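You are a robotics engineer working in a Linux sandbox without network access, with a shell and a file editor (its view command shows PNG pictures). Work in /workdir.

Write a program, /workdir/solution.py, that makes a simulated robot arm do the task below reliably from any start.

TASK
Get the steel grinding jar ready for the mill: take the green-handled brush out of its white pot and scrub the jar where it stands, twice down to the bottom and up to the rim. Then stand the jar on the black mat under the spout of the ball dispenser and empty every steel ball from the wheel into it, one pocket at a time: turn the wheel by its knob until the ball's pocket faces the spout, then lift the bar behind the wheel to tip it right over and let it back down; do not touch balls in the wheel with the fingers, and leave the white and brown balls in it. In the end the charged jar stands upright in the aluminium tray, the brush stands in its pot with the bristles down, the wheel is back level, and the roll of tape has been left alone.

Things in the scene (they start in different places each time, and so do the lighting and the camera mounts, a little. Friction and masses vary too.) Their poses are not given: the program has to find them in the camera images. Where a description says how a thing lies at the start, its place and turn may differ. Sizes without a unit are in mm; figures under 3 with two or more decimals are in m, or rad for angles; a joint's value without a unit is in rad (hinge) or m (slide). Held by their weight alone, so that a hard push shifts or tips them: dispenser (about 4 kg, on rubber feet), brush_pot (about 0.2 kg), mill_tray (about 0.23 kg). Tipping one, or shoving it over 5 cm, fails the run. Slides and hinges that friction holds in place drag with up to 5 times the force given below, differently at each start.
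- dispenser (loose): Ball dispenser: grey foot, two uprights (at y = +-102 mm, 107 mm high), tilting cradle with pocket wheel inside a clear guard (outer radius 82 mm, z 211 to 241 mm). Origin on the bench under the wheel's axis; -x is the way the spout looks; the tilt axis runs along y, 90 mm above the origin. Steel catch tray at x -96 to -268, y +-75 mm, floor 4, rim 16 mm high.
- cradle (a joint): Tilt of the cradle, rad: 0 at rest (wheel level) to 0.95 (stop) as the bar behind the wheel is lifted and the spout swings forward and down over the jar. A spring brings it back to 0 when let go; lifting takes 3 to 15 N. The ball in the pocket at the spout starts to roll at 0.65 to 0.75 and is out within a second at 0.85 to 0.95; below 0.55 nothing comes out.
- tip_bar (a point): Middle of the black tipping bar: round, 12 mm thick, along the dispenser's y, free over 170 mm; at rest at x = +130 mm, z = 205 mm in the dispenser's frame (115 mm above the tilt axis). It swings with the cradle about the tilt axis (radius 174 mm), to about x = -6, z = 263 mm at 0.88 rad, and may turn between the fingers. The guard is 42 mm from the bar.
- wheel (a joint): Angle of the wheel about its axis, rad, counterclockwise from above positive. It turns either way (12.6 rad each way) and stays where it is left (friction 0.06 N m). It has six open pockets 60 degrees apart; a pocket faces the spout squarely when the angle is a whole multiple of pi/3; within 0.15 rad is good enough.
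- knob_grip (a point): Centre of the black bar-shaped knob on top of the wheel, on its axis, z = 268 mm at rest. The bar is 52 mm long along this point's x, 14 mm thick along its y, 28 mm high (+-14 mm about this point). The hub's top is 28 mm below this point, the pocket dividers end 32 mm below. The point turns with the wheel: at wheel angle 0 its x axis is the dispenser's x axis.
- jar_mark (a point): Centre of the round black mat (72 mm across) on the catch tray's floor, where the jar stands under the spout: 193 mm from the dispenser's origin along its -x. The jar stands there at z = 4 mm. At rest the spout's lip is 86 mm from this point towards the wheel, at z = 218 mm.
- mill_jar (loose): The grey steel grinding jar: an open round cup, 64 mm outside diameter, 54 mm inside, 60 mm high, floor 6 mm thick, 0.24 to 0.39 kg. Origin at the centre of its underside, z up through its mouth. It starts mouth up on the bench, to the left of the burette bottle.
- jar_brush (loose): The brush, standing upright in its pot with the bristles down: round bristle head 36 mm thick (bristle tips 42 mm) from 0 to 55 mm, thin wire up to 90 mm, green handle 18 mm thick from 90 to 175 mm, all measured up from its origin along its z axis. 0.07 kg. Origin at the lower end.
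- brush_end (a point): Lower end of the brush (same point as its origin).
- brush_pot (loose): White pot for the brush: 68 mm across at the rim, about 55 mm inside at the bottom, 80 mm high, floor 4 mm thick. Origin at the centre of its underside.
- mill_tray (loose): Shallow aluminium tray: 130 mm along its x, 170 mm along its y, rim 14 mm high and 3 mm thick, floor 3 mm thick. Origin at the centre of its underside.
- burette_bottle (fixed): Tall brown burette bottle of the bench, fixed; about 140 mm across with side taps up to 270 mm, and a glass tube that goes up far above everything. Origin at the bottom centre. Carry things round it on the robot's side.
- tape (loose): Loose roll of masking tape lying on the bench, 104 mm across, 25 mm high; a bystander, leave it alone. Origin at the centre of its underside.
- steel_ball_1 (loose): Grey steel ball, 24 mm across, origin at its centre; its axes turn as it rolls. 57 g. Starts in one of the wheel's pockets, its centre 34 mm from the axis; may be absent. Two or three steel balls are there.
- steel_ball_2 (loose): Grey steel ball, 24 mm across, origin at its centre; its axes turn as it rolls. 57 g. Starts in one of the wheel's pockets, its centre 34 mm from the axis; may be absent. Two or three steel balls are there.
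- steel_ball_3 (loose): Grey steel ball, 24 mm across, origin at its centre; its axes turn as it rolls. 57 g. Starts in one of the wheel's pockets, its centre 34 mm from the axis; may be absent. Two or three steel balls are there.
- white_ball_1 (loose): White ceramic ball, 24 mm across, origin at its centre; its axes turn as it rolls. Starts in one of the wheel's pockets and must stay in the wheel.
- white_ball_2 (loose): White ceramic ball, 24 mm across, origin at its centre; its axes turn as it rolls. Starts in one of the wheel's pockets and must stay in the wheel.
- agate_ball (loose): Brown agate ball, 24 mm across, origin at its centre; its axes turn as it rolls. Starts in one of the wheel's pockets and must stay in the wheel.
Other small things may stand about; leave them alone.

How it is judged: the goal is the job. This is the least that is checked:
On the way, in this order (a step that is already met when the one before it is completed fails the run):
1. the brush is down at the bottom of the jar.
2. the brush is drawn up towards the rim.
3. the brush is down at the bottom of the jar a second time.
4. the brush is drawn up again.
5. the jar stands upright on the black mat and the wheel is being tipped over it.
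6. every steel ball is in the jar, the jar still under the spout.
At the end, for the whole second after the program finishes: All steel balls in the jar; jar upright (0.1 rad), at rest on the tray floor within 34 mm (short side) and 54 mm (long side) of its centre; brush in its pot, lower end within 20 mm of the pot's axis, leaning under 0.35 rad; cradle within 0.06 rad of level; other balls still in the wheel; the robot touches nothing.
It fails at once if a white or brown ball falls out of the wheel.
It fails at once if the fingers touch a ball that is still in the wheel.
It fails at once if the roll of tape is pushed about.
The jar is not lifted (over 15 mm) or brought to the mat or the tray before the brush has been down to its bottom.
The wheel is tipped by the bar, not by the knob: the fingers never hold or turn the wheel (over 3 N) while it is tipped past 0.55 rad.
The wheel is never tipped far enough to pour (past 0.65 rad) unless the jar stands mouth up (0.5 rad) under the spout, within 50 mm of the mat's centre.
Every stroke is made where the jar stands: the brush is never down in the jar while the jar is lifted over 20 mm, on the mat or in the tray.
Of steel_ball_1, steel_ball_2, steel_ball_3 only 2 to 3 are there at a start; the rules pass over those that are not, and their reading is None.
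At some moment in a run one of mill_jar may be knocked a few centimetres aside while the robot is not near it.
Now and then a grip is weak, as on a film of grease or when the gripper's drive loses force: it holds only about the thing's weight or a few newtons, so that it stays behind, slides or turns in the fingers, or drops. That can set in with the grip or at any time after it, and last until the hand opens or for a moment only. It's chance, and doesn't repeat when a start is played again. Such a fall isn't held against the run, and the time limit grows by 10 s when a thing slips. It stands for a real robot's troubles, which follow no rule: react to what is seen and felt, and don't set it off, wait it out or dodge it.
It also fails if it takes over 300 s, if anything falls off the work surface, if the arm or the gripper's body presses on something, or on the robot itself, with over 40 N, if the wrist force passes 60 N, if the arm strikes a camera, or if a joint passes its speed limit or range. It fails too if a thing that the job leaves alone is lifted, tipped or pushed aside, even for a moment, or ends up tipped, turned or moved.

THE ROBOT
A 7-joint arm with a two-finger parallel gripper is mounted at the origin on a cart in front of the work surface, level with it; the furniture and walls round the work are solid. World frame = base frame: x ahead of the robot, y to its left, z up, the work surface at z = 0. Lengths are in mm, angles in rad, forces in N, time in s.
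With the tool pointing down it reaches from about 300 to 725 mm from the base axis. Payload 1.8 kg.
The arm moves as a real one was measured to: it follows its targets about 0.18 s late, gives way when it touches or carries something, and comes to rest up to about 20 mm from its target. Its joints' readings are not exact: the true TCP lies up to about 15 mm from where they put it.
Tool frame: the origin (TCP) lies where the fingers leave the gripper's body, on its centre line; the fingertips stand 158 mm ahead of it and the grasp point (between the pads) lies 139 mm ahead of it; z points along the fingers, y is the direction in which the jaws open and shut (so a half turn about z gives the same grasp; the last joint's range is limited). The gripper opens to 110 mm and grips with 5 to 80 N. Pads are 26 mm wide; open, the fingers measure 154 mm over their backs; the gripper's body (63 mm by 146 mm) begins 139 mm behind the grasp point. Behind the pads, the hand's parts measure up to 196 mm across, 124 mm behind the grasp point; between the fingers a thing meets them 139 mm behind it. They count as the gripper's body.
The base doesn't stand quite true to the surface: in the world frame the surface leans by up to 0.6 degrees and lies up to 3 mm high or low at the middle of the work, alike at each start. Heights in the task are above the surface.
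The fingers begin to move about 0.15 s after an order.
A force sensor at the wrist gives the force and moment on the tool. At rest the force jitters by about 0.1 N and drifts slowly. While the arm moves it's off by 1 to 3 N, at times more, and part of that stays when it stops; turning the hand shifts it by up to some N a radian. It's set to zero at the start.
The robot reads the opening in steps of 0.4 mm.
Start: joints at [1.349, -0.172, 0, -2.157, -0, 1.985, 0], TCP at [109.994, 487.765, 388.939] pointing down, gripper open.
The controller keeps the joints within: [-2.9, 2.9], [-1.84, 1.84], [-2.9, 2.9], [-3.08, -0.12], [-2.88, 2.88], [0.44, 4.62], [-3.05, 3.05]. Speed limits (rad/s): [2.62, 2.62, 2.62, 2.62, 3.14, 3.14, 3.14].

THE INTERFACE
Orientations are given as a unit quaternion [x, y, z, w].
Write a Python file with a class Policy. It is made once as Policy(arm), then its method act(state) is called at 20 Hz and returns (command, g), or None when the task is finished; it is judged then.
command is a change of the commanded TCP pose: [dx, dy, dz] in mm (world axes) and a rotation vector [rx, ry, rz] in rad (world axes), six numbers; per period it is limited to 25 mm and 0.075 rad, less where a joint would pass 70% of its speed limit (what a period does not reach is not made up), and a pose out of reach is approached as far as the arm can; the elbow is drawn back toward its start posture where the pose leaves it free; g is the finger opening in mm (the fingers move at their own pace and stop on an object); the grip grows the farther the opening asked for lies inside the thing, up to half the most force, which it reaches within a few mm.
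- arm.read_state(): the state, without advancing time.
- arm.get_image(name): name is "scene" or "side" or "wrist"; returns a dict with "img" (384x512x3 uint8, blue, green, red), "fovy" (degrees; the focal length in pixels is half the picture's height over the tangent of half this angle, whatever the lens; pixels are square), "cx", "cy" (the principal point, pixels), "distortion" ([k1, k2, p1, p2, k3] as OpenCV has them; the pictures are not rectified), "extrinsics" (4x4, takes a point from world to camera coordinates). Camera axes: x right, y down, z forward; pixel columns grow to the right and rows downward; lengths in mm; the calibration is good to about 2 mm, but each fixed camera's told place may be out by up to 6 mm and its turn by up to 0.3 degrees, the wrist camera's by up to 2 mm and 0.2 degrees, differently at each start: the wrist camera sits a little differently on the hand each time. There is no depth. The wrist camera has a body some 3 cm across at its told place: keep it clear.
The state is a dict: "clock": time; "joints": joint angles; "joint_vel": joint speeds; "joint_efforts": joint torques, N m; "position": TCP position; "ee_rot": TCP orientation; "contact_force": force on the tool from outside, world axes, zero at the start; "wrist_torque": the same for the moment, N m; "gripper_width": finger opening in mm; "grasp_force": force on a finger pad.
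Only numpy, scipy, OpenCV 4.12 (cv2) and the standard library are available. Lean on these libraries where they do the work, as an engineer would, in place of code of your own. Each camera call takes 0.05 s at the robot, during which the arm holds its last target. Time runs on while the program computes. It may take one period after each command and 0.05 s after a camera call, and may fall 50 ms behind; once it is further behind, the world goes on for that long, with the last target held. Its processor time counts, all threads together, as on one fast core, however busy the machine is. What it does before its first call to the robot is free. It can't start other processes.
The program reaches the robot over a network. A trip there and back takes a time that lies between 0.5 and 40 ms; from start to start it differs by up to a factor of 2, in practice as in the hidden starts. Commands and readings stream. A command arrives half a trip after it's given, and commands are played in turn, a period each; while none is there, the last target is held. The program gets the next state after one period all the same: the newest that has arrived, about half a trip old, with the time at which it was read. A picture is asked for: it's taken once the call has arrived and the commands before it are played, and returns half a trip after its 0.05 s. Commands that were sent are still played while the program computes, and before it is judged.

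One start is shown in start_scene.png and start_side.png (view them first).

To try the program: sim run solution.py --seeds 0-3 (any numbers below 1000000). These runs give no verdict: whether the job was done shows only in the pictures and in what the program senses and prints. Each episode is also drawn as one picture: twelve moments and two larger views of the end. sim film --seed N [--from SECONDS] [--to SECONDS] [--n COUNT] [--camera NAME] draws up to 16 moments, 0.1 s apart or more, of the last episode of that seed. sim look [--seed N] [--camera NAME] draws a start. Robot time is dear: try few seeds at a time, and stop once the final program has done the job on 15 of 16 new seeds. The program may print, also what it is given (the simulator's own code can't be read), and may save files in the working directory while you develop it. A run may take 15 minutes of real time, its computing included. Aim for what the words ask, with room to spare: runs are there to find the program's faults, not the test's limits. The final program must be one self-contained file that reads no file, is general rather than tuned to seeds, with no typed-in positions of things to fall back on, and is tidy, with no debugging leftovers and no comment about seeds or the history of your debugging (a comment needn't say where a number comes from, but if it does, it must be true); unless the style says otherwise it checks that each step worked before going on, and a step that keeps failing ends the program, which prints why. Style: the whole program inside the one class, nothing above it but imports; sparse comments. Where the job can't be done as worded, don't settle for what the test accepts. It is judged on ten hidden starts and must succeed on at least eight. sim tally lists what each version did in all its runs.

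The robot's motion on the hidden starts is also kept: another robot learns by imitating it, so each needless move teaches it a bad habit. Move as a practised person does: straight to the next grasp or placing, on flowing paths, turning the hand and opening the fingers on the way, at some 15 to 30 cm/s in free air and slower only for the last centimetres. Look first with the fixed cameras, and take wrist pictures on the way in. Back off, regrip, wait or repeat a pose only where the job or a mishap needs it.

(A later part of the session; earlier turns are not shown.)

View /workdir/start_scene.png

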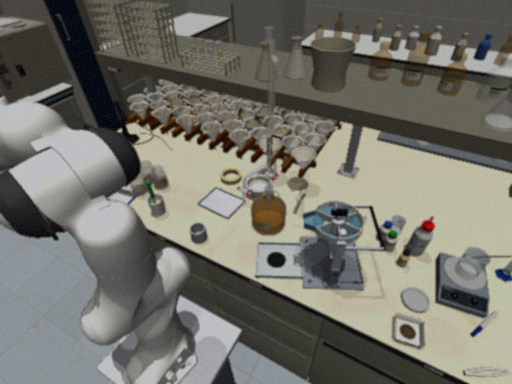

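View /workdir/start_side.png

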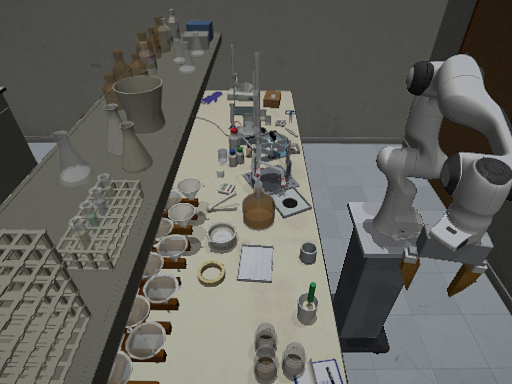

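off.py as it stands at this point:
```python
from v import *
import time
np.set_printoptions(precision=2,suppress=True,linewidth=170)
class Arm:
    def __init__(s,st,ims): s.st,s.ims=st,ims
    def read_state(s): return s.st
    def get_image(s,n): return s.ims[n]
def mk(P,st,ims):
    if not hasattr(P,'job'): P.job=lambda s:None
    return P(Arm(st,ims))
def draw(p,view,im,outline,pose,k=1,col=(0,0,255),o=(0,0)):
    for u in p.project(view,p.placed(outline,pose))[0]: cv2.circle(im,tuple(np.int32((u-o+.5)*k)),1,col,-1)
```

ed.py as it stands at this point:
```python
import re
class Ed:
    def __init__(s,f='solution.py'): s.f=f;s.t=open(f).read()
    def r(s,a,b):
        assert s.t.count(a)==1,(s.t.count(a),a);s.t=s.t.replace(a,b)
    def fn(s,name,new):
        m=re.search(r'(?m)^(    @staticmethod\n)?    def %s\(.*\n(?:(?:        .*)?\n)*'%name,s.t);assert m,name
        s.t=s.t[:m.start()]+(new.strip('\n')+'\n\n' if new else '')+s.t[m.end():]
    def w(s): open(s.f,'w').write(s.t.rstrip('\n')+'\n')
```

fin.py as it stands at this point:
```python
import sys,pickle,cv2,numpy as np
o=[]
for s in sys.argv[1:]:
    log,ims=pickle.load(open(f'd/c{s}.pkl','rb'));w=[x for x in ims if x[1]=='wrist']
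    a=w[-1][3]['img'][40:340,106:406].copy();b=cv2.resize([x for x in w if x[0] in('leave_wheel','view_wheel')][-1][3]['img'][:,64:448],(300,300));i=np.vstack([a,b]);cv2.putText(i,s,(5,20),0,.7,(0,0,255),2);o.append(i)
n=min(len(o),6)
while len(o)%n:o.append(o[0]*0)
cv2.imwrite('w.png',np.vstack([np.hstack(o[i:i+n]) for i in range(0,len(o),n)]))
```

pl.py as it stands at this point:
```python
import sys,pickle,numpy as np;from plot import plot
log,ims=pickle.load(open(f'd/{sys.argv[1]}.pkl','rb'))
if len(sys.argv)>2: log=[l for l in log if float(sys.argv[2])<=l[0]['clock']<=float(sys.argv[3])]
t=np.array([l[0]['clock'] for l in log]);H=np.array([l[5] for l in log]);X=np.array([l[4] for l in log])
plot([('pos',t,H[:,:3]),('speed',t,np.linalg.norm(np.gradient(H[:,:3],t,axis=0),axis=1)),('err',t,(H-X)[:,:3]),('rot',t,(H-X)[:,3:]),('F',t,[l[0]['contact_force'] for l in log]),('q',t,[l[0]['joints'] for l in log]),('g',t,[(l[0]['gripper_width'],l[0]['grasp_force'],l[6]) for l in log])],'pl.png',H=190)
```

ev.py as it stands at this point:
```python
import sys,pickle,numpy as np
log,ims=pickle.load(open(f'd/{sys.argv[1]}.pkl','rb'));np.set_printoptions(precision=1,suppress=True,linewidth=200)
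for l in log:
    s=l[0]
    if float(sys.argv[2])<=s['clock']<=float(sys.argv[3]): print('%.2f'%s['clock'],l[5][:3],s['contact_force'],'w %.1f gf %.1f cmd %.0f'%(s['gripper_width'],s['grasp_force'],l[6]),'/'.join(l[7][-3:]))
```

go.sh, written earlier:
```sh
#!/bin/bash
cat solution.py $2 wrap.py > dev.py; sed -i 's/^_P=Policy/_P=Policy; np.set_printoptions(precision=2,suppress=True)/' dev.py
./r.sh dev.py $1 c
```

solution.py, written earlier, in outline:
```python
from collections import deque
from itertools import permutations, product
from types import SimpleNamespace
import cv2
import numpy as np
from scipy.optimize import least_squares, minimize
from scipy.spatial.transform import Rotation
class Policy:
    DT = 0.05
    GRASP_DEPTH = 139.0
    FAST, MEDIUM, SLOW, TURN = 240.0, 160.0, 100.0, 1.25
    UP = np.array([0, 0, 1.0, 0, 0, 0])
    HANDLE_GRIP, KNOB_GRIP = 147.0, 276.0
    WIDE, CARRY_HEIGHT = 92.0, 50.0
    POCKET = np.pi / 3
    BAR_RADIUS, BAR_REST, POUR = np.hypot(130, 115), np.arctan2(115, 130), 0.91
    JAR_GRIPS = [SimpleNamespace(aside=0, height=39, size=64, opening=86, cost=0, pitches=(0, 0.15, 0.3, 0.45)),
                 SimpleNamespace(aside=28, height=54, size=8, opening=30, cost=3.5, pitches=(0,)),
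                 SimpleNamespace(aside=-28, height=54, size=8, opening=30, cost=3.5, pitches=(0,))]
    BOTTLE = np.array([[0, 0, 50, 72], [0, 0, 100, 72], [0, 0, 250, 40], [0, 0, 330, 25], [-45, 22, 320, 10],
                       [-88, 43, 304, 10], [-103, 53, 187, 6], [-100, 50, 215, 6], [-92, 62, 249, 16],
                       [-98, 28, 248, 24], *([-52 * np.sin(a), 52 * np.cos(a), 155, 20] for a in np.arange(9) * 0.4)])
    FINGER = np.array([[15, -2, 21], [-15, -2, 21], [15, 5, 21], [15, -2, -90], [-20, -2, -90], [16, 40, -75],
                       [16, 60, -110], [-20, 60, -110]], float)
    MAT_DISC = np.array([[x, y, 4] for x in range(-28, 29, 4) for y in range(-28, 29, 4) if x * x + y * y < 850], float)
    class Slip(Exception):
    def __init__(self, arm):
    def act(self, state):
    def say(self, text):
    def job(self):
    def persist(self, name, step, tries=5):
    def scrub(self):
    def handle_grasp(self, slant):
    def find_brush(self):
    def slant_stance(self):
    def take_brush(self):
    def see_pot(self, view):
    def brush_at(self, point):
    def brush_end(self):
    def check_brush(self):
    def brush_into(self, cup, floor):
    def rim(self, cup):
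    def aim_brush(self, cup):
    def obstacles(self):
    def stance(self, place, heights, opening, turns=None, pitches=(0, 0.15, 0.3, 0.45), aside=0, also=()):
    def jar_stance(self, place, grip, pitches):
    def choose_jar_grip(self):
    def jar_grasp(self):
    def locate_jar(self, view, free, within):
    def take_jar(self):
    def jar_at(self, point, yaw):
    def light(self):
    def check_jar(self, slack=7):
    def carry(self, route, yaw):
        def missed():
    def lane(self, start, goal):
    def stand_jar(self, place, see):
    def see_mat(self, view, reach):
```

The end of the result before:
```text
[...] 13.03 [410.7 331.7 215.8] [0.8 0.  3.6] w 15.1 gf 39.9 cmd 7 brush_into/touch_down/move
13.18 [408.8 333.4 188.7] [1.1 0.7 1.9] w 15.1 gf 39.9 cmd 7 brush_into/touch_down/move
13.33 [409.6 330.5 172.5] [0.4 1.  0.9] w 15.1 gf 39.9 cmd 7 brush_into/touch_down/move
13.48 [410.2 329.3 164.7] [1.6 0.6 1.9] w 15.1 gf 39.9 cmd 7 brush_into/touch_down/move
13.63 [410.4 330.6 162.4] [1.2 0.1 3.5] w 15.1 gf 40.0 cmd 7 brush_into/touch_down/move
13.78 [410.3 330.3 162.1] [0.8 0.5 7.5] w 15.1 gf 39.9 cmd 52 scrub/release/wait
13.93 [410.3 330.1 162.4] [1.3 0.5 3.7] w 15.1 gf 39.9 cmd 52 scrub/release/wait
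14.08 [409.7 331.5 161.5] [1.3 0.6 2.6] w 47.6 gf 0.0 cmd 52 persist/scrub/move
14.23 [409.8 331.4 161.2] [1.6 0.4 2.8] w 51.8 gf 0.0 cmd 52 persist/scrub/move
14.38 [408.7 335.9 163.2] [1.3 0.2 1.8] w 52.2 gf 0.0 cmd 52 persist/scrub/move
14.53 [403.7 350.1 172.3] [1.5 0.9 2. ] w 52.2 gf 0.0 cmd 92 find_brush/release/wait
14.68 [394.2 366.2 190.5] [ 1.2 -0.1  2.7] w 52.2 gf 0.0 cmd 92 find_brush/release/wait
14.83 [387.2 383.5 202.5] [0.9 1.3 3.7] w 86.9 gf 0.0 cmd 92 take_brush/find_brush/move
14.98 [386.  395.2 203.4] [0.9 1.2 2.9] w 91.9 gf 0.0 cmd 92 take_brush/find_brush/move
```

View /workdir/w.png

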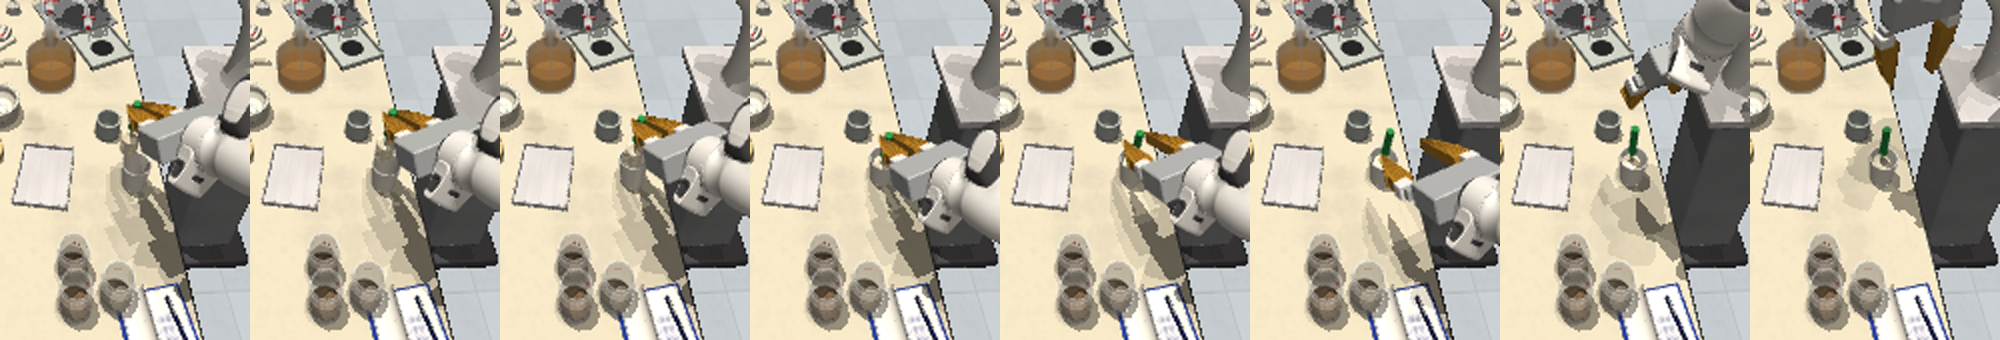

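```bash
cd /workdir && cat > t15.py <<'E'
from off import *
from solution import Policy
C=pickle.load(open('d/cap.pkl','rb'));p=mk(Policy,*L(0));p.survey();T=[]
for c in C:
    v=c['view'];p.jar,p.pot=c['jar'].copy(),c['pot']
    if c['kind']=='locate' and c['t']<12:
        p.cover(v,p.placed(np.vstack([p.ring(37,0),p.ring(37,80)]),p.pot)[0])
        o=p.jar_outline(v,p.jar);q,m=p.fit(v,o,p.jar,[16,16,0,0],'xy');vis=p.vote(v,v.clear,o,q)[0]
        g=p.grid(q,[66,66,0,0],[1.5,1.5,1,1]);g=g[np.linalg.norm((g-q)[:,:2],axis=1)>30];M=p.match(v,o,g);V=p.vote(v,v.clear,o,g)
        back=[p.vote(v,v.clear,o,q+np.r_[40*p.heading(a),0])[0] for a in np.arange(8)*np.pi/4]
        print(c['seed'],'%.2f vis %.2f norm %.2f'%(m,vis,m/vis),'fake %.2f norm %.2f'%(M.max(),(M/np.maximum(V,.4)).max()),np.array(back))
        im=v.image.copy();im[v.clear==0]//=2;T.append(im)
cv2.imwrite('t.png',np.hstack(T[:4]))
E
python3 t15.py
```

View /workdir/t.png

```text
0 0.49 vis 0.63 norm 0.79 fake 0.19 norm 0.38 [0.85 0.9  0.86 0.58 0.69 0.32 0.13 0.49]
2 0.30 vis 0.38 norm 0.79 fake 0.13 norm 0.15 [0.44 0.71 0.76 0.78 0.78 0.49 0.16 0.09]
3 0.33 vis 0.46 norm 0.72 fake 0.17 norm 0.18 [0.49 0.77 0.79 0.77 0.74 0.49 0.12 0.15]
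9 0.37 vis 0.48 norm 0.77 fake 0.17 norm 0.26 [0.74 0.79 0.78 0.78 0.71 0.5  0.11 0.49]
12 0.44 vis 0.56 norm 0.80 fake 0.18 norm 0.32 [0.47 0.73 0.81 0.88 0.94 0.62 0.28 0.08]
17 0.34 vis 0.62 norm 0.55 fake 0.15 norm 0.31 [0.56 0.78 0.82 0.82 0.77 0.5  0.12 0.2 ]
22 0.27 vis 0.62 norm 0.43 fake 0.18 norm 0.27 [0.54 0.8  0.81 0.81 0.76 0.5  0.14 0.19]
23 0.32 vis 0.39 norm 0.81 fake 0.11 norm 0.13 [0.46 0.71 0.76 0.78 0.79 0.47 0.11 0.12]
```

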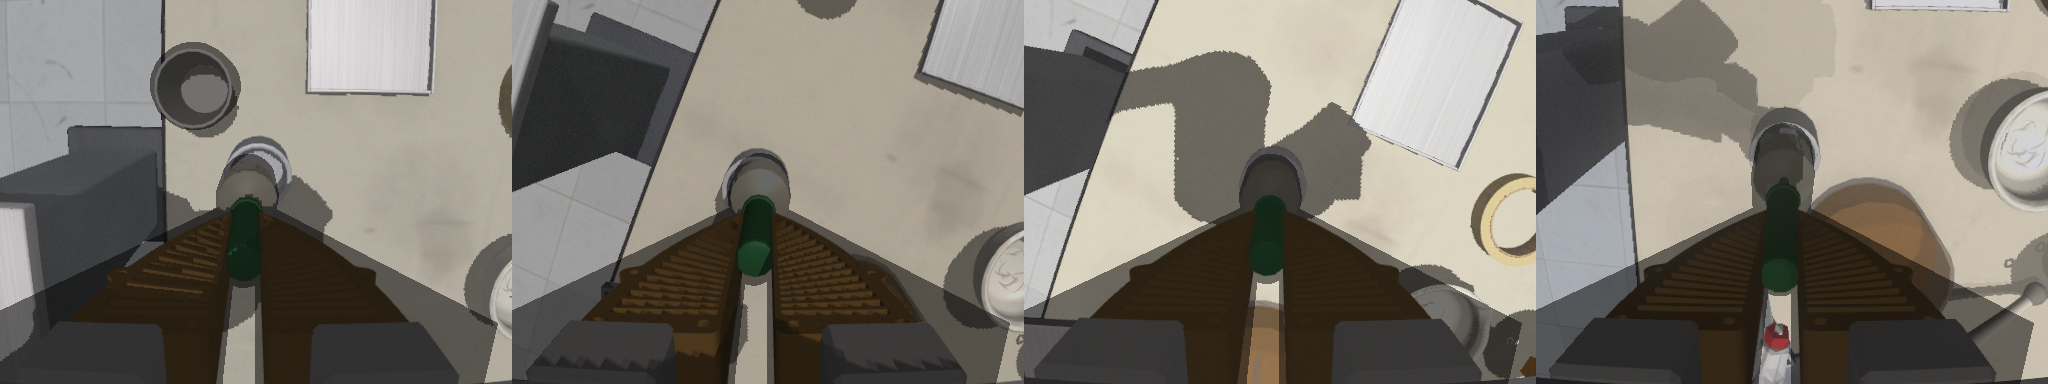

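```bash
cd /workdir && cat > e7.py <<'E'
from ed import Ed
e=Ed()
e.r('''        found = match > (0.3 if "z" in free else 0.17)
        if not found:
            places = self.grid(self.jar, [120, 120, 0, 0], [6, 6, 1, 1])
            place, match = max(self.spot_jar([self.look("scene"), self.look("side")], places), key=lambda seen: seen[1])
            if match < 0.35:
                raise RuntimeError("no upright jar is to be seen")
''','''        found = match > (0.215 if self.held else 0.3)
        if not found:
            seen = self.search_jar()
            found = match > 0.15 and np.linalg.norm((seen - place)[:2]) < 15
            place = place if found else seen
''')
e.r('''    def take_jar(self):''','''    def search_jar(self):
        places = self.grid(self.jar * [1, 1, 0, 0], [120, 120, 0, 0], [6, 6, 1, 1])
        places = places[np.linalg.norm((places - self.pot)[:, :2], axis=1) > 55]
        place, match = max(self.spot_jar([self.look("scene"), self.look("side")], places), key=lambda seen: seen[1])
        self.say(f"DBG search {place} {match:.2f}")
        if match < 0.3:
            raise RuntimeError("no upright jar is to be seen")
        return np.r_[(place + self.shift)[:2], self.jar[2:]]

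    def take_jar(self):''')
e.fn('see_pot','''
    def see_pot(self, view):
        """Measures the pot from the hand; returns how far it is from where it was thought to be."""
        rim = np.vstack([self.ring(34, 80), self.ring(31, 80)])
        pot, match = self.fit(view, rim, self.pot, [35, 35, 8, 0], "xyz")
        self.say(f"DBG pot {pot - self.pot} {match:.2f}")
        shift = (pot - self.pot) * (match > 0.2)
        self.pot += shift
        return shift
''')
e.r('''        if first:
            self.see_pot(view)
''','''        if not self.dropped:
            # The arm's readings differ from the fixed cameras by about the same for all that stands nearby.
            self.shift = self.see_pot(view)
            self.jar, self.bottle = self.jar + self.shift, self.bottle + self.shift
            self.brush = (self.pot[:3] + [0, 0, 4], self.brush[1])
''')
e.r('''        first = self.gripped is None
        if not first:
            self.brush = yield from self.find_brush()
''','''        if self.dropped:
            self.brush = yield from self.find_brush()
''')
e.r('''        if not self.dropped:
            # The''','''        if self.shift is None:
            # The''')
e.r('''        if self.dropped:
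            self.brush = yield''','''        self.dropped = self.shift is not None
        if self.dropped:
            self.brush = yield''')
e.r("        self.shift = np.zeros(4)\n","")
e.r("self.mount = self.gripped = None","self.mount = self.shift = None")
e.r('''            if cup is self.pot or self.locate_jar''','''            if cup is self.pot and self.dropped:
                self.see_pot(view)
            if cup is self.pot or self.locate_jar''')
e.r('''        return min(options)[1:]
''','''        cost, *stance = min(options)
        if cost > 14:
            raise RuntimeError("the brush has fallen where there is no room for the hand")
        return stance
''')
e.r("if np.abs(best.fun[:16]).max() < 3 else None","if best.cost < 25 else None")
e.r("max(bare) > 0.22","max(bare) > 0.25")
e.w()
E
python3 e7.py; ./go.sh 100-105 | grep -v -e greys -e "DBG wheel" -e "DBG bar" -e "DBG near" -e array -e stance -e "DBG grip " -e "DBG tray" -e "in hand \[  " -e touched -e "DBG brush" -e "DBG gripped" -e "DBG down" -e tilt; python3 fin.py 100 101 102 103 104 105
```

View /workdir/w.png

```text
seed 100: ran (72.48 s, 0.11 s of it while the program computed)
  peaks (forces smoothed over 0.04 s; joint_speed as a share of its limit): {'wrist_N': 10.21, 'joint_speed': 0.41}
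  printed:
      2.0 s  DBG pot [ 3.97 -3.25  3.96  0.  ] 0.70
      5.6 s  DBG jar [ 2.04 -7.38  0.    0.  ] 0.27
     15.6 s  DBG jar [-1.4   0.89 -4.41  0.  ] 0.83
     17.8 s  DBG jar in hand [ -0.64   3.78 -22.24   0.  ] 0.15 0.61 -1.7
     17.9 s  standing the jar on the mat: the grip gave way
     18.3 s  DBG jar [ 2.55  6.44 -0.31  0.  ] 0.82
     20.4 s  DBG jar in hand [-0.61 -0.48  0.4   0.  ] 0.56 0.56 -4.4
     22.9 s  DBG jar in hand [-0.02  0.02 -0.46  0.  ] 0.53 0.53 -3.0
     22.9 s  DBG mat [-4. -9.  0.  0.] edge 0.000 rim 0.40
     24.9 s  DBG jar [ 1.16 -1.79  3.01  0.  ] 0.72
     24.9 s  DBG mat [0. 0. 0. 0.] edge 0.138 rim 0.46
     24.9 s  DBG stands [-0.55  0.09]
     26.9 s  pockets: steel, steel, agate, unseen, white, empty
     29.4 s  DBG on mat [0.73 0.63]
     29.4 s  the jar has been moved off the mat
     31.1 s  DBG jar [34.57 -1.51  0.    0.  ] 0.69
     31.1 s  DBG stray 0.35
     31.6 s  DBG jar [ 1.58  1.32 -6.11  0.  ] 0.68
     33.8 s  DBG jar in hand [-0.21  0.45  0.27  0.  ] 0.50 0.50 -4.5
     34.4 s  DBG jar in hand [1.2  0.27 0.19 0.  ] 0.52 0.52 -3.1
     34.4 s  DBG mat [-1. -1.  0.  0.] edge 0.221 rim 0.43
     36.6 s  DBG jar [-0.42 -1.95  2.05  0.  ] 0.73
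     36.6 s  DBG mat [1. 1. 0. 0.] edge 0.225 rim 0.44
     36.6 s  DBG stands [ 1.46 -2.83]
     39.2 s  pockets: steel, steel, agate, white, white, empty
     39.2 s  DBG on mat [0.   0.08]
     42.9 s  DBG on mat [0.   0.08]
     48.8 s  pockets: empty, steel, agate, white, white, empty
     52.1 s  DBG on mat [0.01 0.07]
     55.7 s  DBG on mat [0.   0.06]
     61.0 s  pockets: empty, empty, agate, white, white, empty
     62.3 s  DBG jar [-1.   -0.67  0.    0.  ] 0.71
     62.3 s  DBG stray 0.36
     62.7 s  DBG jar [ 0.09 -0.55 -5.5   0.  ] 0.76
     65.0 s  DBG jar in hand [ 0.1  -0.15 -0.41  0.  ] 0.50 0.50 -5.5
     68.4 s  DBG jar in hand [0.62 0.71 1.54 0.  ] 0.53 0.53 -4.8
     70.7 s  DBG jar [ 0.73 -0.48  1.36  0.  ] 0.82
     70.7 s  DBG stands [ 3.52 -0.47]
     71.2 s  finished
    TAG 26342691_3814
seed 101: ran (81.85 s, 0.12 s of it while the program computed)
  peaks (forces smoothed over 0.04 s; joint_speed as a share of its limit): {'wrist_N': 13.25, 'joint_speed': 0.44}
  printed:
      2.2 s  DBG pot [ 13.55 -10.17   3.98   0.  ] 0.65
      5.7 s  DBG jar [-2.81  4.95  0.    0.  ] 0.45
     15.1 s  DBG jar [-2.2  -1.13 -3.98  0.  ] 0.79
     17.3 s  DBG jar in hand [-0.32 -0.52 -0.31  0.  ] 0.57 0.57 -2.9
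     19.7 s  DBG jar in hand [-0.08  0.25 -0.02  0.  ] 0.58 0.58 -1.4
     19.7 s  DBG mat [  2. -17.   0.   0.] edge 0.000 rim 0.36
     21.9 s  DBG jar [ 0.7  -2.11  0.8   0.  ] 0.81
     21.9 s  DBG mat [0. 1. 0. 0.] edge 0.263 rim 0.43
     21.9 s  DBG stands [2.5  2.13]
     23.8 s  pockets: steel, white, white, unseen, agate, steel
     23.8 s  DBG on mat [0.02 0.1 ]
     27.9 s  DBG on mat [0.  0.1]
     33.7 s  pockets: unseen, white, white, steel, agate, steel
     37.0 s  DBG on mat [0.57 0.88]
     37.0 s  the jar has been moved off the mat
     39.7 s  DBG jar [-51.77  15.53   0.     0.  ] 0.73
     39.7 s  DBG stray 0.41
     40.2 s  DBG jar [-0.16  2.7   0.19  0.  ] 0.79
     42.3 s  DBG jar in hand [0.32 0.43 0.33 0.  ] 0.57 0.57 -3.4
     43.1 s  DBG jar in hand [ 0.4   0.09 -0.75  0.  ] 0.56 0.56 -2.3
     43.1 s  DBG mat [0. 0. 0. 0.] edge 0.163 rim 0.37
     45.3 s  DBG jar [ 1.07 -0.95  1.22  0.  ] 0.82
     45.3 s  DBG mat [0. 0. 0. 0.] edge 0.250 rim 0.45
     45.3 s  DBG stands [0.99 1.34]
     47.9 s  pockets: unseen, white, white, steel, agate, steel
     47.9 s  DBG on mat [0.   0.06]
     51.6 s  DBG on mat [0.   0.06]
     56.7 s  pockets: unseen, white, white, steel, agate, empty
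     60.8 s  DBG on mat [0.   0.02]
     65.2 s  DBG on mat [0.   0.02]
     70.1 s  pockets: empty, white, white, empty, agate, empty
     71.7 s  DBG jar [-5.19  0.94  0.    0.  ] 0.77
     71.7 s  DBG stray 0.38
     72.1 s  DBG jar [-0.34  2.36  1.29  0.  ] 0.76
     74.2 s  DBG jar in hand [-0.32 -0.62 -3.64  0.  ] 0.55 0.55 -4.6
     77.7 s  DBG jar in hand [-0.29  0.18 -1.71  0.  ] 0.58 0.58 -4.2
     80.0 s  DBG jar [ 1.55 -0.25  0.15  0.  ] 0.80
     80.0 s  DBG stands [2.71 3.72]
     80.5 s  finished
    TAG 26304311_3816
seed 102: ran (57.34 s, 0.12 s of it while the program computed)
  peaks (forces smoothed over 0.04 s; joint_speed as a share of its limit): {'wrist_N': 14.38, 'joint_speed': 0.43}
  printed:
      1.9 s  DBG pot [9.41 0.99 1.12 0.  ] 0.67
      5.4 s  DBG jar [6.81 0.62 0.   0.  ] 0.45
     15.1 s  DBG jar [ 0.88 -1.36 -2.71  0.  ] 0.81
     17.3 s  DBG jar in hand [-0.06 -0.06  0.31  0.  ] 0.54 0.54 -3.6
     19.6 s  DBG jar in hand [0.12 0.56 0.23 0.  ] 0.55 0.55 -2.0
     19.6 s  DBG mat [ 3. -9.  0.  0.] edge 0.138 rim 0.50
     21.7 s  DBG jar [ 0.91 -2.59 -0.45  0.  ] 0.70
     21.7 s  DBG mat [0. 0. 0. 0.] edge 0.238 rim 0.52
     21.7 s  DBG stands [2.21 2.34]
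     23.7 s  pockets: steel, white, white, unseen, steel, agate
     23.7 s  DBG on mat [0.   0.07]
     27.8 s  DBG on mat [0.   0.07]
     33.7 s  pockets: unseen, white, white, empty, steel, agate
     37.8 s  DBG on mat [0.   0.04]
     41.1 s  DBG on mat [0.   0.04]
     46.4 s  pockets: empty, white, white, empty, empty, agate
     47.7 s  DBG jar [-1.24 -2.8   0.    0.  ] 0.71
     47.7 s  DBG stray 0.40
     48.2 s  DBG jar [ 0.14  1.62 -2.06  0.  ] 0.73
     50.4 s  DBG jar in hand [ 0.05  0.11 -0.35  0.  ] 0.54 0.54 -4.7
     53.3 s  DBG jar in hand [-0.13 -0.26  0.34  0.  ] 0.54 0.54 -3.2
     55.5 s  DBG jar [0.74 0.55 0.38 0.  ] 0.79
     55.5 s  DBG stands [ 2.19 -1.21]
     56.0 s  finished
    TAG 26249508_3819
seed 103: ran (75.86 s, 0.17 s of it while the program computed)
  peaks (forces smoothed over 0.04 s; joint_speed as a share of its limit): {'wrist_N': 9.69, 'joint_speed': 0.41}
  printed:
      1.9 s  DBG pot [20.4   0.35  1.17  0.  ] 0.62
      6.5 s  DBG jar [-7.87 -6.53  0.    0.  ] 0.35
     18.3 s  DBG jar [-0.08  1.04  0.51  0.  ] 0.76
     20.4 s  DBG jar in hand [-0.48 -0.38  0.16  0.  ] 0.59 0.59 -3.4
     22.5 s  DBG jar in hand [0.45 0.32 0.05 0.  ] 0.57 0.57 -1.7
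     22.5 s  DBG mat [ 5. -3.  0.  0.] edge 0.225 rim 0.48
     24.6 s  DBG jar [ 0.79 -2.3  -0.12  0.  ] 0.76
     24.6 s  DBG mat [-1.  0.  0.  0.] edge 0.275 rim 0.48
     24.6 s  DBG stands [4.07 2.16]
     26.6 s  pockets: white, agate, steel, unseen, steel, white
     32.3 s  DBG on mat [0.01 0.14]
     35.9 s  DBG on mat [0.01 0.14]
     41.1 s  pockets: white, agate, steel, unseen, empty, white
     45.1 s  DBG on mat [0.7  0.23]
     45.1 s  the jar has been moved off the mat
     47.8 s  DBG jar [-14.69  39.06   0.     0.  ] 0.71
     47.8 s  DBG stray 0.37
     48.3 s  DBG jar [0.85 2.64 4.78 0.  ] 0.80
     50.4 s  DBG jar in hand [-0.75  0.58  0.82  0.  ] 0.55 0.55 -3.3
     51.2 s  DBG jar in hand [-0.5   0.07  0.73  0.  ] 0.54 0.54 -2.5
     51.2 s  DBG mat [0. 0. 0. 0.] edge 0.000 rim 0.42
     53.3 s  DBG jar [ 0.72 -1.12 -0.46  0.  ] 0.73
     53.3 s  DBG mat [0. 0. 0. 0.] edge 0.275 rim 0.48
     53.3 s  DBG stands [3.08 1.11]
     55.9 s  pockets: white, agate, steel, unseen, empty, white
     55.9 s  DBG on mat [0.   0.11]
     59.6 s  DBG on mat [0.   0.11]
     64.8 s  pockets: white, agate, empty, empty, empty, white
     66.1 s  DBG jar [-2.64 -3.33  0.    0.  ] 0.68
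     66.1 s  DBG stray 0.37
     66.5 s  DBG jar [0.96 2.47 0.   0.  ] 0.76
     68.8 s  DBG jar in hand [ 0.31  0.07 -0.21  0.  ] 0.50 0.51 -4.2
     71.7 s  DBG jar in hand [-0.26 -0.17  0.05  0.  ] 0.58 0.58 -3.4
     74.0 s  DBG jar [2.24 0.18 0.3  0.  ] 0.83
     74.0 s  DBG stands [7.43 0.91]
     74.5 s  finished
    TAG 26285985_3818
seed 104: ran (79.53 s, 0.11 s of it while the program computed)
  peaks (forces smoothed over 0.04 s; joint_speed as a share of its limit): {'wrist_N': 13.35, 'joint_speed': 0.42}
  printed:
      2.0 s  DBG pot [15.04 -6.68  1.72  0.  ] 0.68
      5.4 s  DBG jar [ 0.   -3.68  0.    0.  ] 0.40
     15.3 s  DBG jar [-2.17  1.19  0.    0.  ] 0.80
     17.6 s  standing the jar on the mat: the grip gave way
     17.9 s  DBG jar [5.14 0.02 0.18 0.  ] 0.78
     20.0 s  DBG jar in hand [-0.89 -0.64 -0.15  0.  ] 0.49 0.49 -4.0
     22.6 s  DBG jar in hand [-0.25  0.08 -0.19  0.  ] 0.50 0.50 -2.5
     22.6 s  DBG mat [ 4. -9.  0.  0.] edge 0.138 rim 0.32
     24.6 s  DBG jar [ 2.67 -2.05 -0.26  0.  ] 0.72
     24.6 s  DBG mat [-1.  0.  0.  0.] edge 0.188 rim 0.43
     24.6 s  DBG stands [0.85 2.48]
     26.6 s  pockets: agate, empty, steel, unseen, steel, white
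     32.4 s  DBG on mat [0.66 0.82]
     32.4 s  the jar has been moved off the mat
     36.7 s  DBG jar [-48.81  20.55   0.     0.  ] 0.62
     36.7 s  DBG stray 0.37
     37.2 s  DBG jar [0.7  2.25 2.25 0.  ] 0.69
     39.4 s  DBG jar in hand [-0.05  0.05 -3.28  0.  ] 0.49 0.49 -3.2
     40.2 s  DBG jar in hand [-0.36  0.29 -3.56  0.  ] 0.50 0.50 -2.3
     40.2 s  DBG mat [0. 0. 0. 0.] edge 0.163 rim 0.34
     42.5 s  DBG jar [ 0.54 -1.26  0.33  0.  ] 0.71
     42.5 s  DBG mat [0. 0. 0. 0.] edge 0.262 rim 0.40
     42.5 s  DBG stands [1.7  0.17]
     45.1 s  pockets: agate, empty, steel, white, steel, white
     45.1 s  DBG on mat [0.   0.01]
     48.8 s  DBG on mat [0.   0.01]
     55.4 s  pockets: agate, empty, steel, white, empty, white
     59.5 s  DBG on mat [0. 0.]
     62.8 s  DBG on mat [0. 0.]
     67.7 s  pockets: agate, empty, empty, white, empty, white
     69.3 s  DBG jar [-0.81 -0.46  0.    0.  ] 0.72
     69.3 s  DBG stray 0.39
     69.7 s  DBG jar [-0.34  1.44 -0.9   0.  ] 0.73
     71.9 s  DBG jar in hand [-0.26  0.49  0.77  0.  ] 0.47 0.47 -4.6
     75.4 s  DBG jar in hand [-0.18  0.07  0.62  0.  ] 0.53 0.53 -3.7
     77.7 s  DBG jar [1.44 0.02 0.63 0.  ] 0.78
     77.7 s  DBG stands [2.81 3.01]
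     78.2 s  finished
    TAG 26381225_3866
seed 105: ran (59.63 s, 0.12 s of it while the program computed)
  peaks (forces smoothed over 0.04 s; joint_speed as a share of its limit): {'wrist_N': 15.98, 'joint_speed': 0.43}
  printed:
      1.9 s  DBG pot [13.13 -4.54 -3.59  0.  ] 0.58
      5.6 s  DBG jar [-0.22 -4.82  0.    0.  ] 0.30
     15.6 s  DBG jar [-3.26  1.18  4.32  0.  ] 0.81
     17.7 s  DBG jar in hand [-0.42 -0.5   0.16  0.  ] 0.56 0.56 -3.6
     20.2 s  DBG jar in hand [-0.25  0.21 -0.14  0.  ] 0.55 0.55 -2.6
     20.2 s  DBG mat [ 2. -9.  0.  0.] edge 0.175 rim 0.45
     22.3 s  DBG jar [ 0.78 -1.59  1.21  0.  ] 0.75
     22.3 s  DBG mat [0. 1. 0. 0.] edge 0.184 rim 0.42
     22.3 s  DBG stands [1.45 1.43]
     24.3 s  pockets: steel, white, white, unseen, agate, empty
     24.3 s  DBG on mat [0.22 0.07]
     28.4 s  DBG on mat [0.1  0.06]
     34.2 s  pockets: empty, white, white, steel, agate, empty
     39.1 s  DBG on mat [0.17 0.04]
     43.1 s  DBG on mat [0.08 0.05]
     48.0 s  pockets: empty, white, white, empty, agate, empty
     49.6 s  DBG jar [-3.18 -1.6   0.    0.  ] 0.72
     49.6 s  DBG stray 0.38
     50.1 s  DBG jar [ 0.39  1.12 -2.77  0.  ] 0.73
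     52.3 s  DBG jar in hand [-0.26  0.28  0.23  0.  ] 0.53 0.53 -5.9
     55.5 s  DBG jar in hand [-0.55  0.59  1.31  0.  ] 0.54 0.54 -4.4
     57.8 s  DBG jar [ 1.01 -0.18 -0.04  0.  ] 0.81
     57.8 s  DBG stands [5.24 3.26]
     58.3 s  finished
    TAG 26404742_3881
seed 100 drawn, picture: /workdir/pics/film_98_100.png
seed 101 drawn, picture: /workdir/pics/film_98_101.png
seed 102 drawn, picture: /workdir/pics/film_98_102.png
seed 103 drawn, picture: /workdir/pics/film_98_103.png
seed 104 drawn, picture: /workdir/pics/film_98_104.png
seed 105 drawn, picture: /workdir/pics/film_98_105.png
6 run
```

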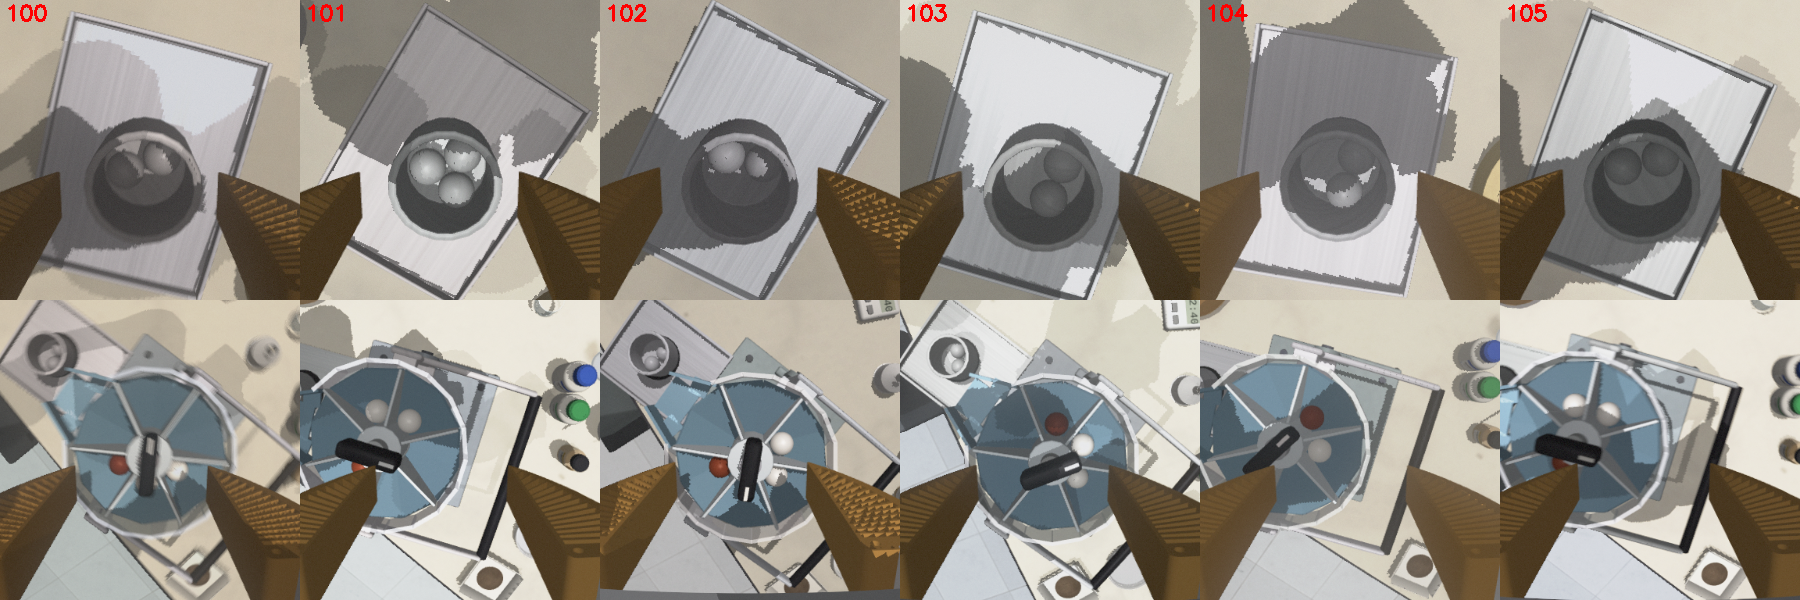

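```bash
cd /workdir && python3 pl.py c102; python3 - <<'E'
import pickle,numpy as np,itertools
for s in (102,103):
    log,_=pickle.load(open(f'd/c{s}.pkl','rb'))
    for k,g in itertools.groupby(log,key=lambda l:l[7]):
        g=list(g)
        if k and k[-1]=='wait' and len(g)>9 and (s==102 or g[0][0]['clock']<18): print(s,'%.1f %.2f'%(g[0][0]['clock'],len(g)*.05),'/'.join(k[-4:]))
E
```

View /workdir/pl.png

```text
102 28.4 1.20 charge/pour/tip/wait
102 34.1 0.50 charge/spin_wheel/reach/wait
102 36.7 0.65 charge/spin_wheel/arrive/wait
102 41.6 1.20 charge/pour/tip/wait
```

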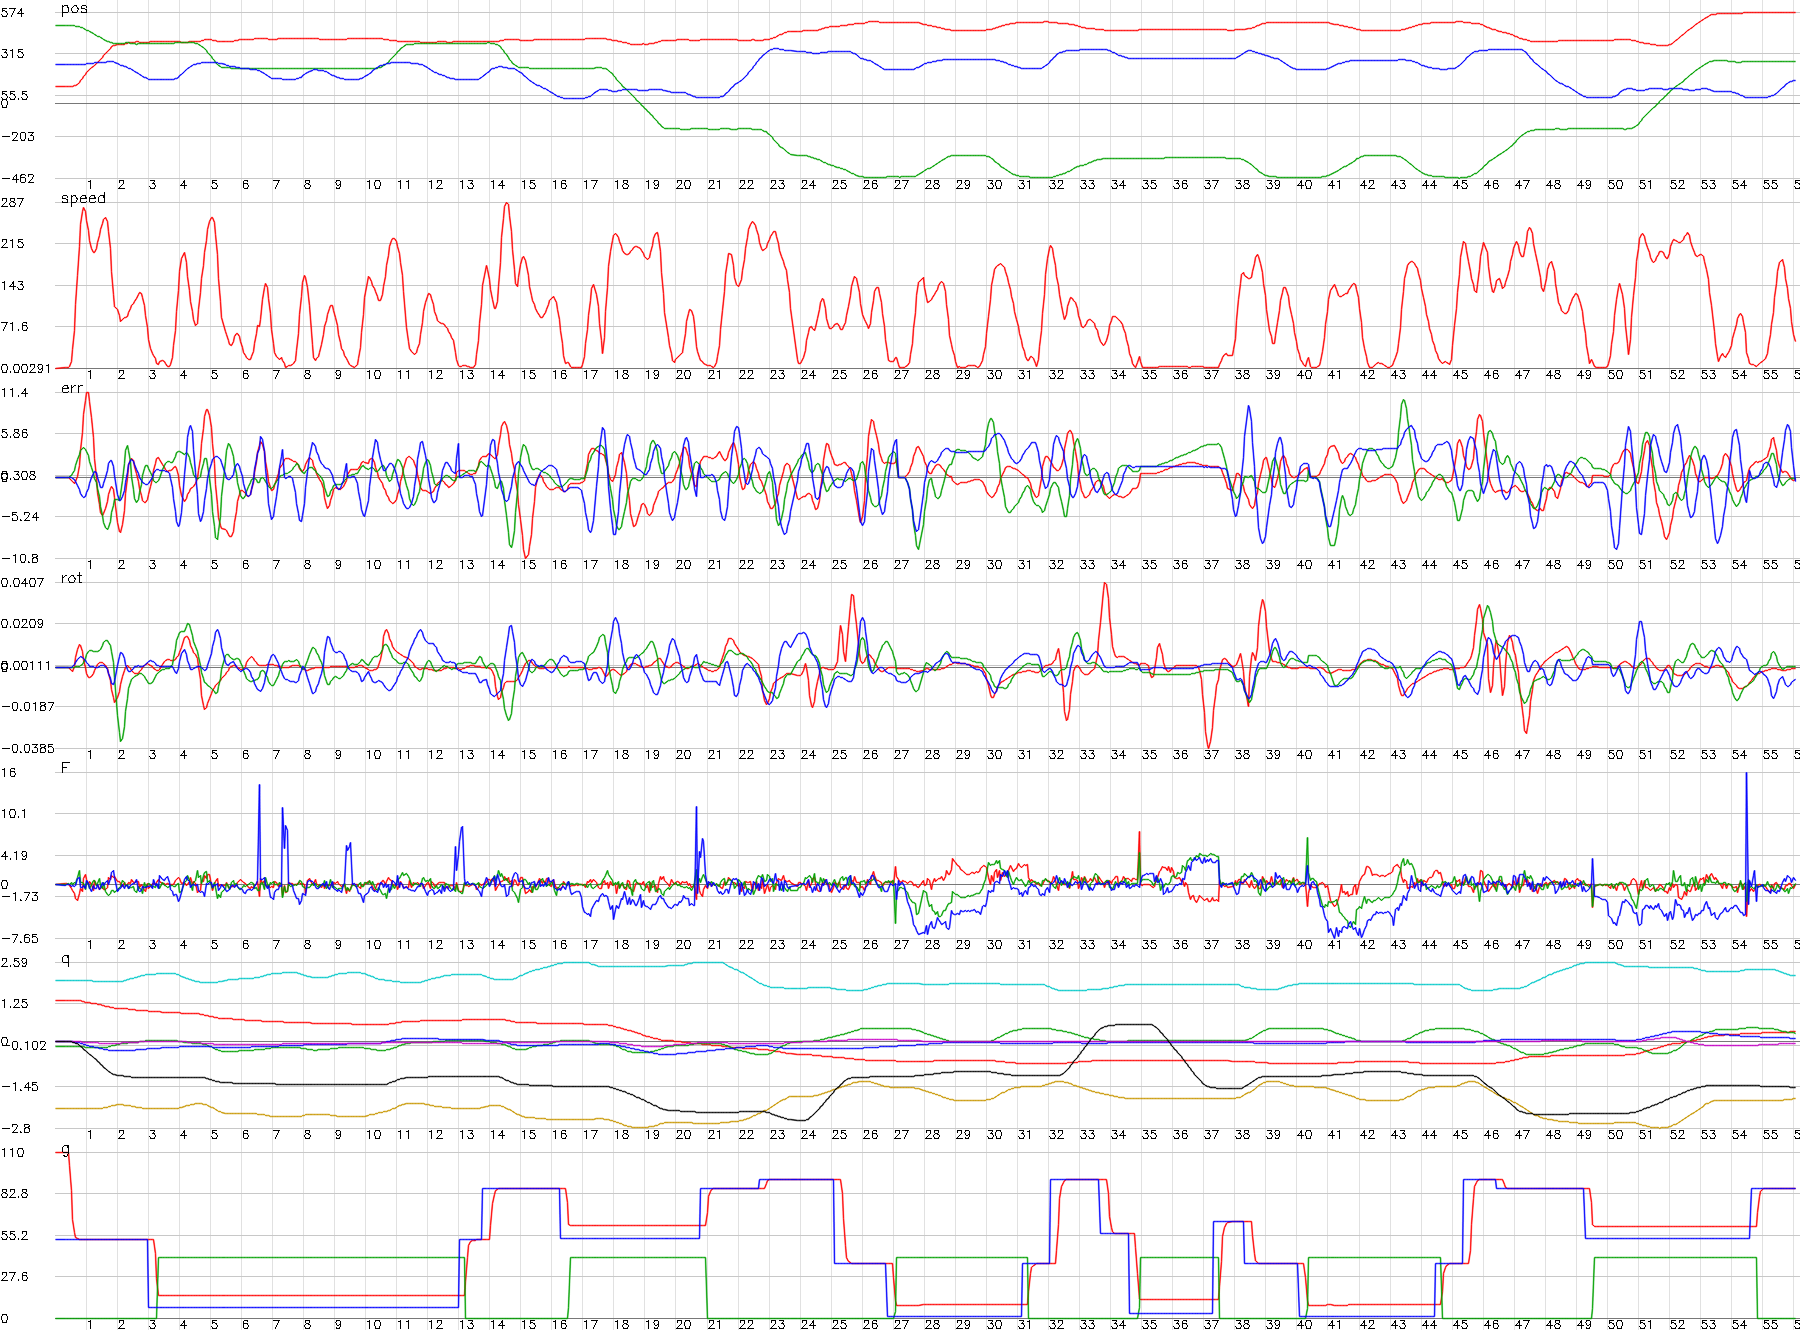

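```bash
cd /workdir && python3 - <<'E'
import pickle,numpy as np,itertools
for s in (100,101,102,103,104,105,40,41,42,43):
    log,_=pickle.load(open(f'd/c{s}.pkl','rb'));r=[]
    for k,g in itertools.groupby(log,key=lambda l:'touch_down' in l[7] and 'scrub' in l[7]):
        g=list(g)
        if k:
            e=g[-1][5];up=[l for l in g if l[5][2]>e[2]+25];
            if up: l=max(up,key=lambda l:l[0]['contact_force'][2]);rim=min(g,key=lambda l:abs(l[5][2]-e[2]-55));r.append('F %.0f at %.0f, lat %s'%(l[0]['contact_force'][2],l[5][2]-e[2],np.round(rim[5][:2]-rim[1][:2],1)))
    print(s,r)
E
grep -A22 "seed 103:" last.log; python3 ev.py c102 5.4 7.3 | awk 'NR%2==0'
```

```text
100 ['F 0 at 60, lat [0.1 1.4]', 'F 1 at 41, lat [-0.4  0.2]', 'F 1 at 94, lat [-0.9  1. ]']
101 ['F 0 at 74, lat [-0.2 -0.8]', 'F 1 at 53, lat [-0.5  0.3]', 'F 1 at 93, lat [-1.5  0.9]']
102 ['F 14 at 52, lat [ 3.3 -0.7]', 'F 1 at 49, lat [-0.3  0.3]', 'F 0 at 94, lat [-2.1  0.8]']
103 ['F 0 at 61, lat [-0.1 -1. ]', 'F 1 at 41, lat [0.  0.4]', 'F -0 at 78, lat [-0.7  1. ]']
104 ['F 0 at 32, lat [-0.6  1.4]', 'F 1 at 49, lat [-0.3  0.6]', 'F 0 at 54, lat [-2.9 -0.6]']
105 ['F 1 at 52, lat [-0.1  1.4]', 'F 1 at 49, lat [-0.1  0. ]', 'F 0 at 81, lat [-1.4  1.4]']
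40 ['F 0 at 41, lat [ 0.6 -0.4]', 'F 1 at 53, lat [-0.6  0.2]', 'F 0 at 53, lat [-1.2  0.2]']
41 ['F 1 at 58, lat [ 0.7 -1.1]', 'F 1 at 48, lat [-0.4  0.2]', 'F -0 at 76, lat [-0.6  0.2]']
42 ['F 0 at 53, lat [ 0.1 -0.4]', 'F 1 at 54, lat [-0.6  0.8]', 'F 1 at 92, lat [-1.3  0.2]']
43 ['F 0 at 65, lat [0.6 0.3]', 'F 1 at 53, lat [-0.5  0.1]', 'F 1 at 90, lat [-0.2 -1. ]']
seed 103: ran (75.86 s, 0.17 s of it while the program computed)
  peaks (forces smoothed over 0.04 s; joint_speed as a share of its limit): {'wrist_N': 9.69, 'joint_speed': 0.41}
  printed:
      0.0 s  DBG stance [2.06 0.  ] wanted 2.06 gap 53 cost 0.0
      1.9 s  DBG pot [20.4   0.35  1.17  0.  ] 0.62
      1.9 s  DBG brush [0.31 0.24 4.03] [-0.01 -0.01  1.  ]
      3.4 s  DBG grip 15.1 40
      3.4 s  DBG gripped (array([  5.31,   0.31, 148.56]), array([-0.03, -0.  , -1.  ])) 5.9
      4.1 s  DBG in hand [  5.38   0.07 148.  ] [-0.03  0.   -1.  ] slid -0.6
      6.5 s  DBG in hand [  5.23   0.01 148.07] [-0.03  0.   -1.  ] slid -0.5
      6.5 s  DBG near 0.35 far 0.35
      6.5 s  DBG jar [-7.87 -6.53  0.    0.  ] 0.35
      8.4 s  DBG touched True at -0.4 lateral [ 2.41 -0.24]
      9.2 s  DBG in hand [  5.31   0.09 148.09] [-0.03  0.   -1.  ] slid -0.5
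     10.6 s  DBG touched True at -0.5 lateral [2.02 0.29]
     11.1 s  DBG in hand [  5.46   0.07 148.06] [-0.03  0.   -1.  ] slid -0.5
     13.5 s  DBG in hand [  5.2    0.06 148.14] [-0.03  0.   -1.  ] slid -0.4
     15.2 s  DBG touched True at 0.4 lateral [ 1.99 -0.57]
     16.0 s  DBG brush back [3.01 1.04 4.26] [-0.   -0.05  1.  ]
     16.0 s  DBG stance [2.06 0.  ] wanted 2.06 gap 23 cost 0.0
     18.3 s  DBG near 0.76 far 0.76
     18.3 s  DBG jar [-0.08  1.04  0.51  0.  ] 0.76
     19.7 s  DBG grip 61.2 40
5.53 [391.  225.2 239.9] [ 0.2  0.1 -1. ] w 15.1 gf 40.0 cmd 7 brush_into/aim_brush/wait
5.63 [390.3 224.7 235.1] [-0.5 -0.7 -0.7] w 15.1 gf 40.0 cmd 7 brush_into/aim_brush/wait
5.73 [391.5 222.9 231.9] [-0.3  0.6 -0.2] w 15.1 gf 40.0 cmd 7 brush_into/aim_brush/wait
5.83 [395.6 220.8 229. ] [-0.2  0.2 -0. ] w 15.1 gf 40.0 cmd 7 brush_into/aim_brush/wait
5.93 [400.  218.8 225.4] [ 0.5 -0.8 -0.6] w 15.1 gf 40.0 cmd 7 brush_into/aim_brush/wait
6.03 [402.4 217.9 221.7] [ 0.4 -0.4 -0.8] w 15.1 gf 40.0 cmd 7 brush_into/touch_down/move
6.13 [402.7 218.3 219. ] [ 0.2 -0.4 -1.3] w 15.1 gf 40.0 cmd 7 brush_into/touch_down/move
6.23 [402.5 219.6 217.8] [-0.5 -0.  -0.7] w 15.1 gf 40.0 cmd 7 brush_into/touch_down/move
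6.33 [403.4 220.5 217.2] [-0.3  0.2 -0.9] w 15.1 gf 40.0 cmd 7 brush_into/touch_down/move
6.43 [405.7 220.7 215.6] [-0.2 -0.5 -0.3] w 15.1 gf 40.0 cmd 7 brush_into/touch_down/move
6.53 [408.3 220.1 210.3] [ 0.4 -0.8  0.5] w 15.1 gf 40.0 cmd 7 brush_into/touch_down/move
6.63 [409.9 220.7 203.3] [0.8 0.1 0.7] w 15.1 gf 40.0 cmd 7 brush_into/touch_down/move
6.73 [408.4 220.6 191.6] [ 0.6 -0.7  1. ] w 15.1 gf 40.0 cmd 7 brush_into/touch_down/move
6.83 [405.7 219.8 177.4] [-0.3 -0.  -0.5] w 15.1 gf 40.0 cmd 7 brush_into/touch_down/move
6.93 [403.7 219.3 165.5] [-0.5  0.2 -1.9] w 15.1 gf 40.0 cmd 7 brush_into/touch_down/move
7.03 [403.4 219.5 158.8] [-0.4  0.4 -2.2] w 15.1 gf 40.0 cmd 7 brush_into/touch_down/move
7.13 [404.8 220.3 156.7] [ 0.3 -0.  -0.8] w 15.1 gf 40.0 cmd 7 brush_into/touch_down/move
7.23 [406.3 220.9 156.2] [ 0.1  0.2 -0.1] w 15.1 gf 40.0 cmd 7 brush_into/touch_down/wait
```

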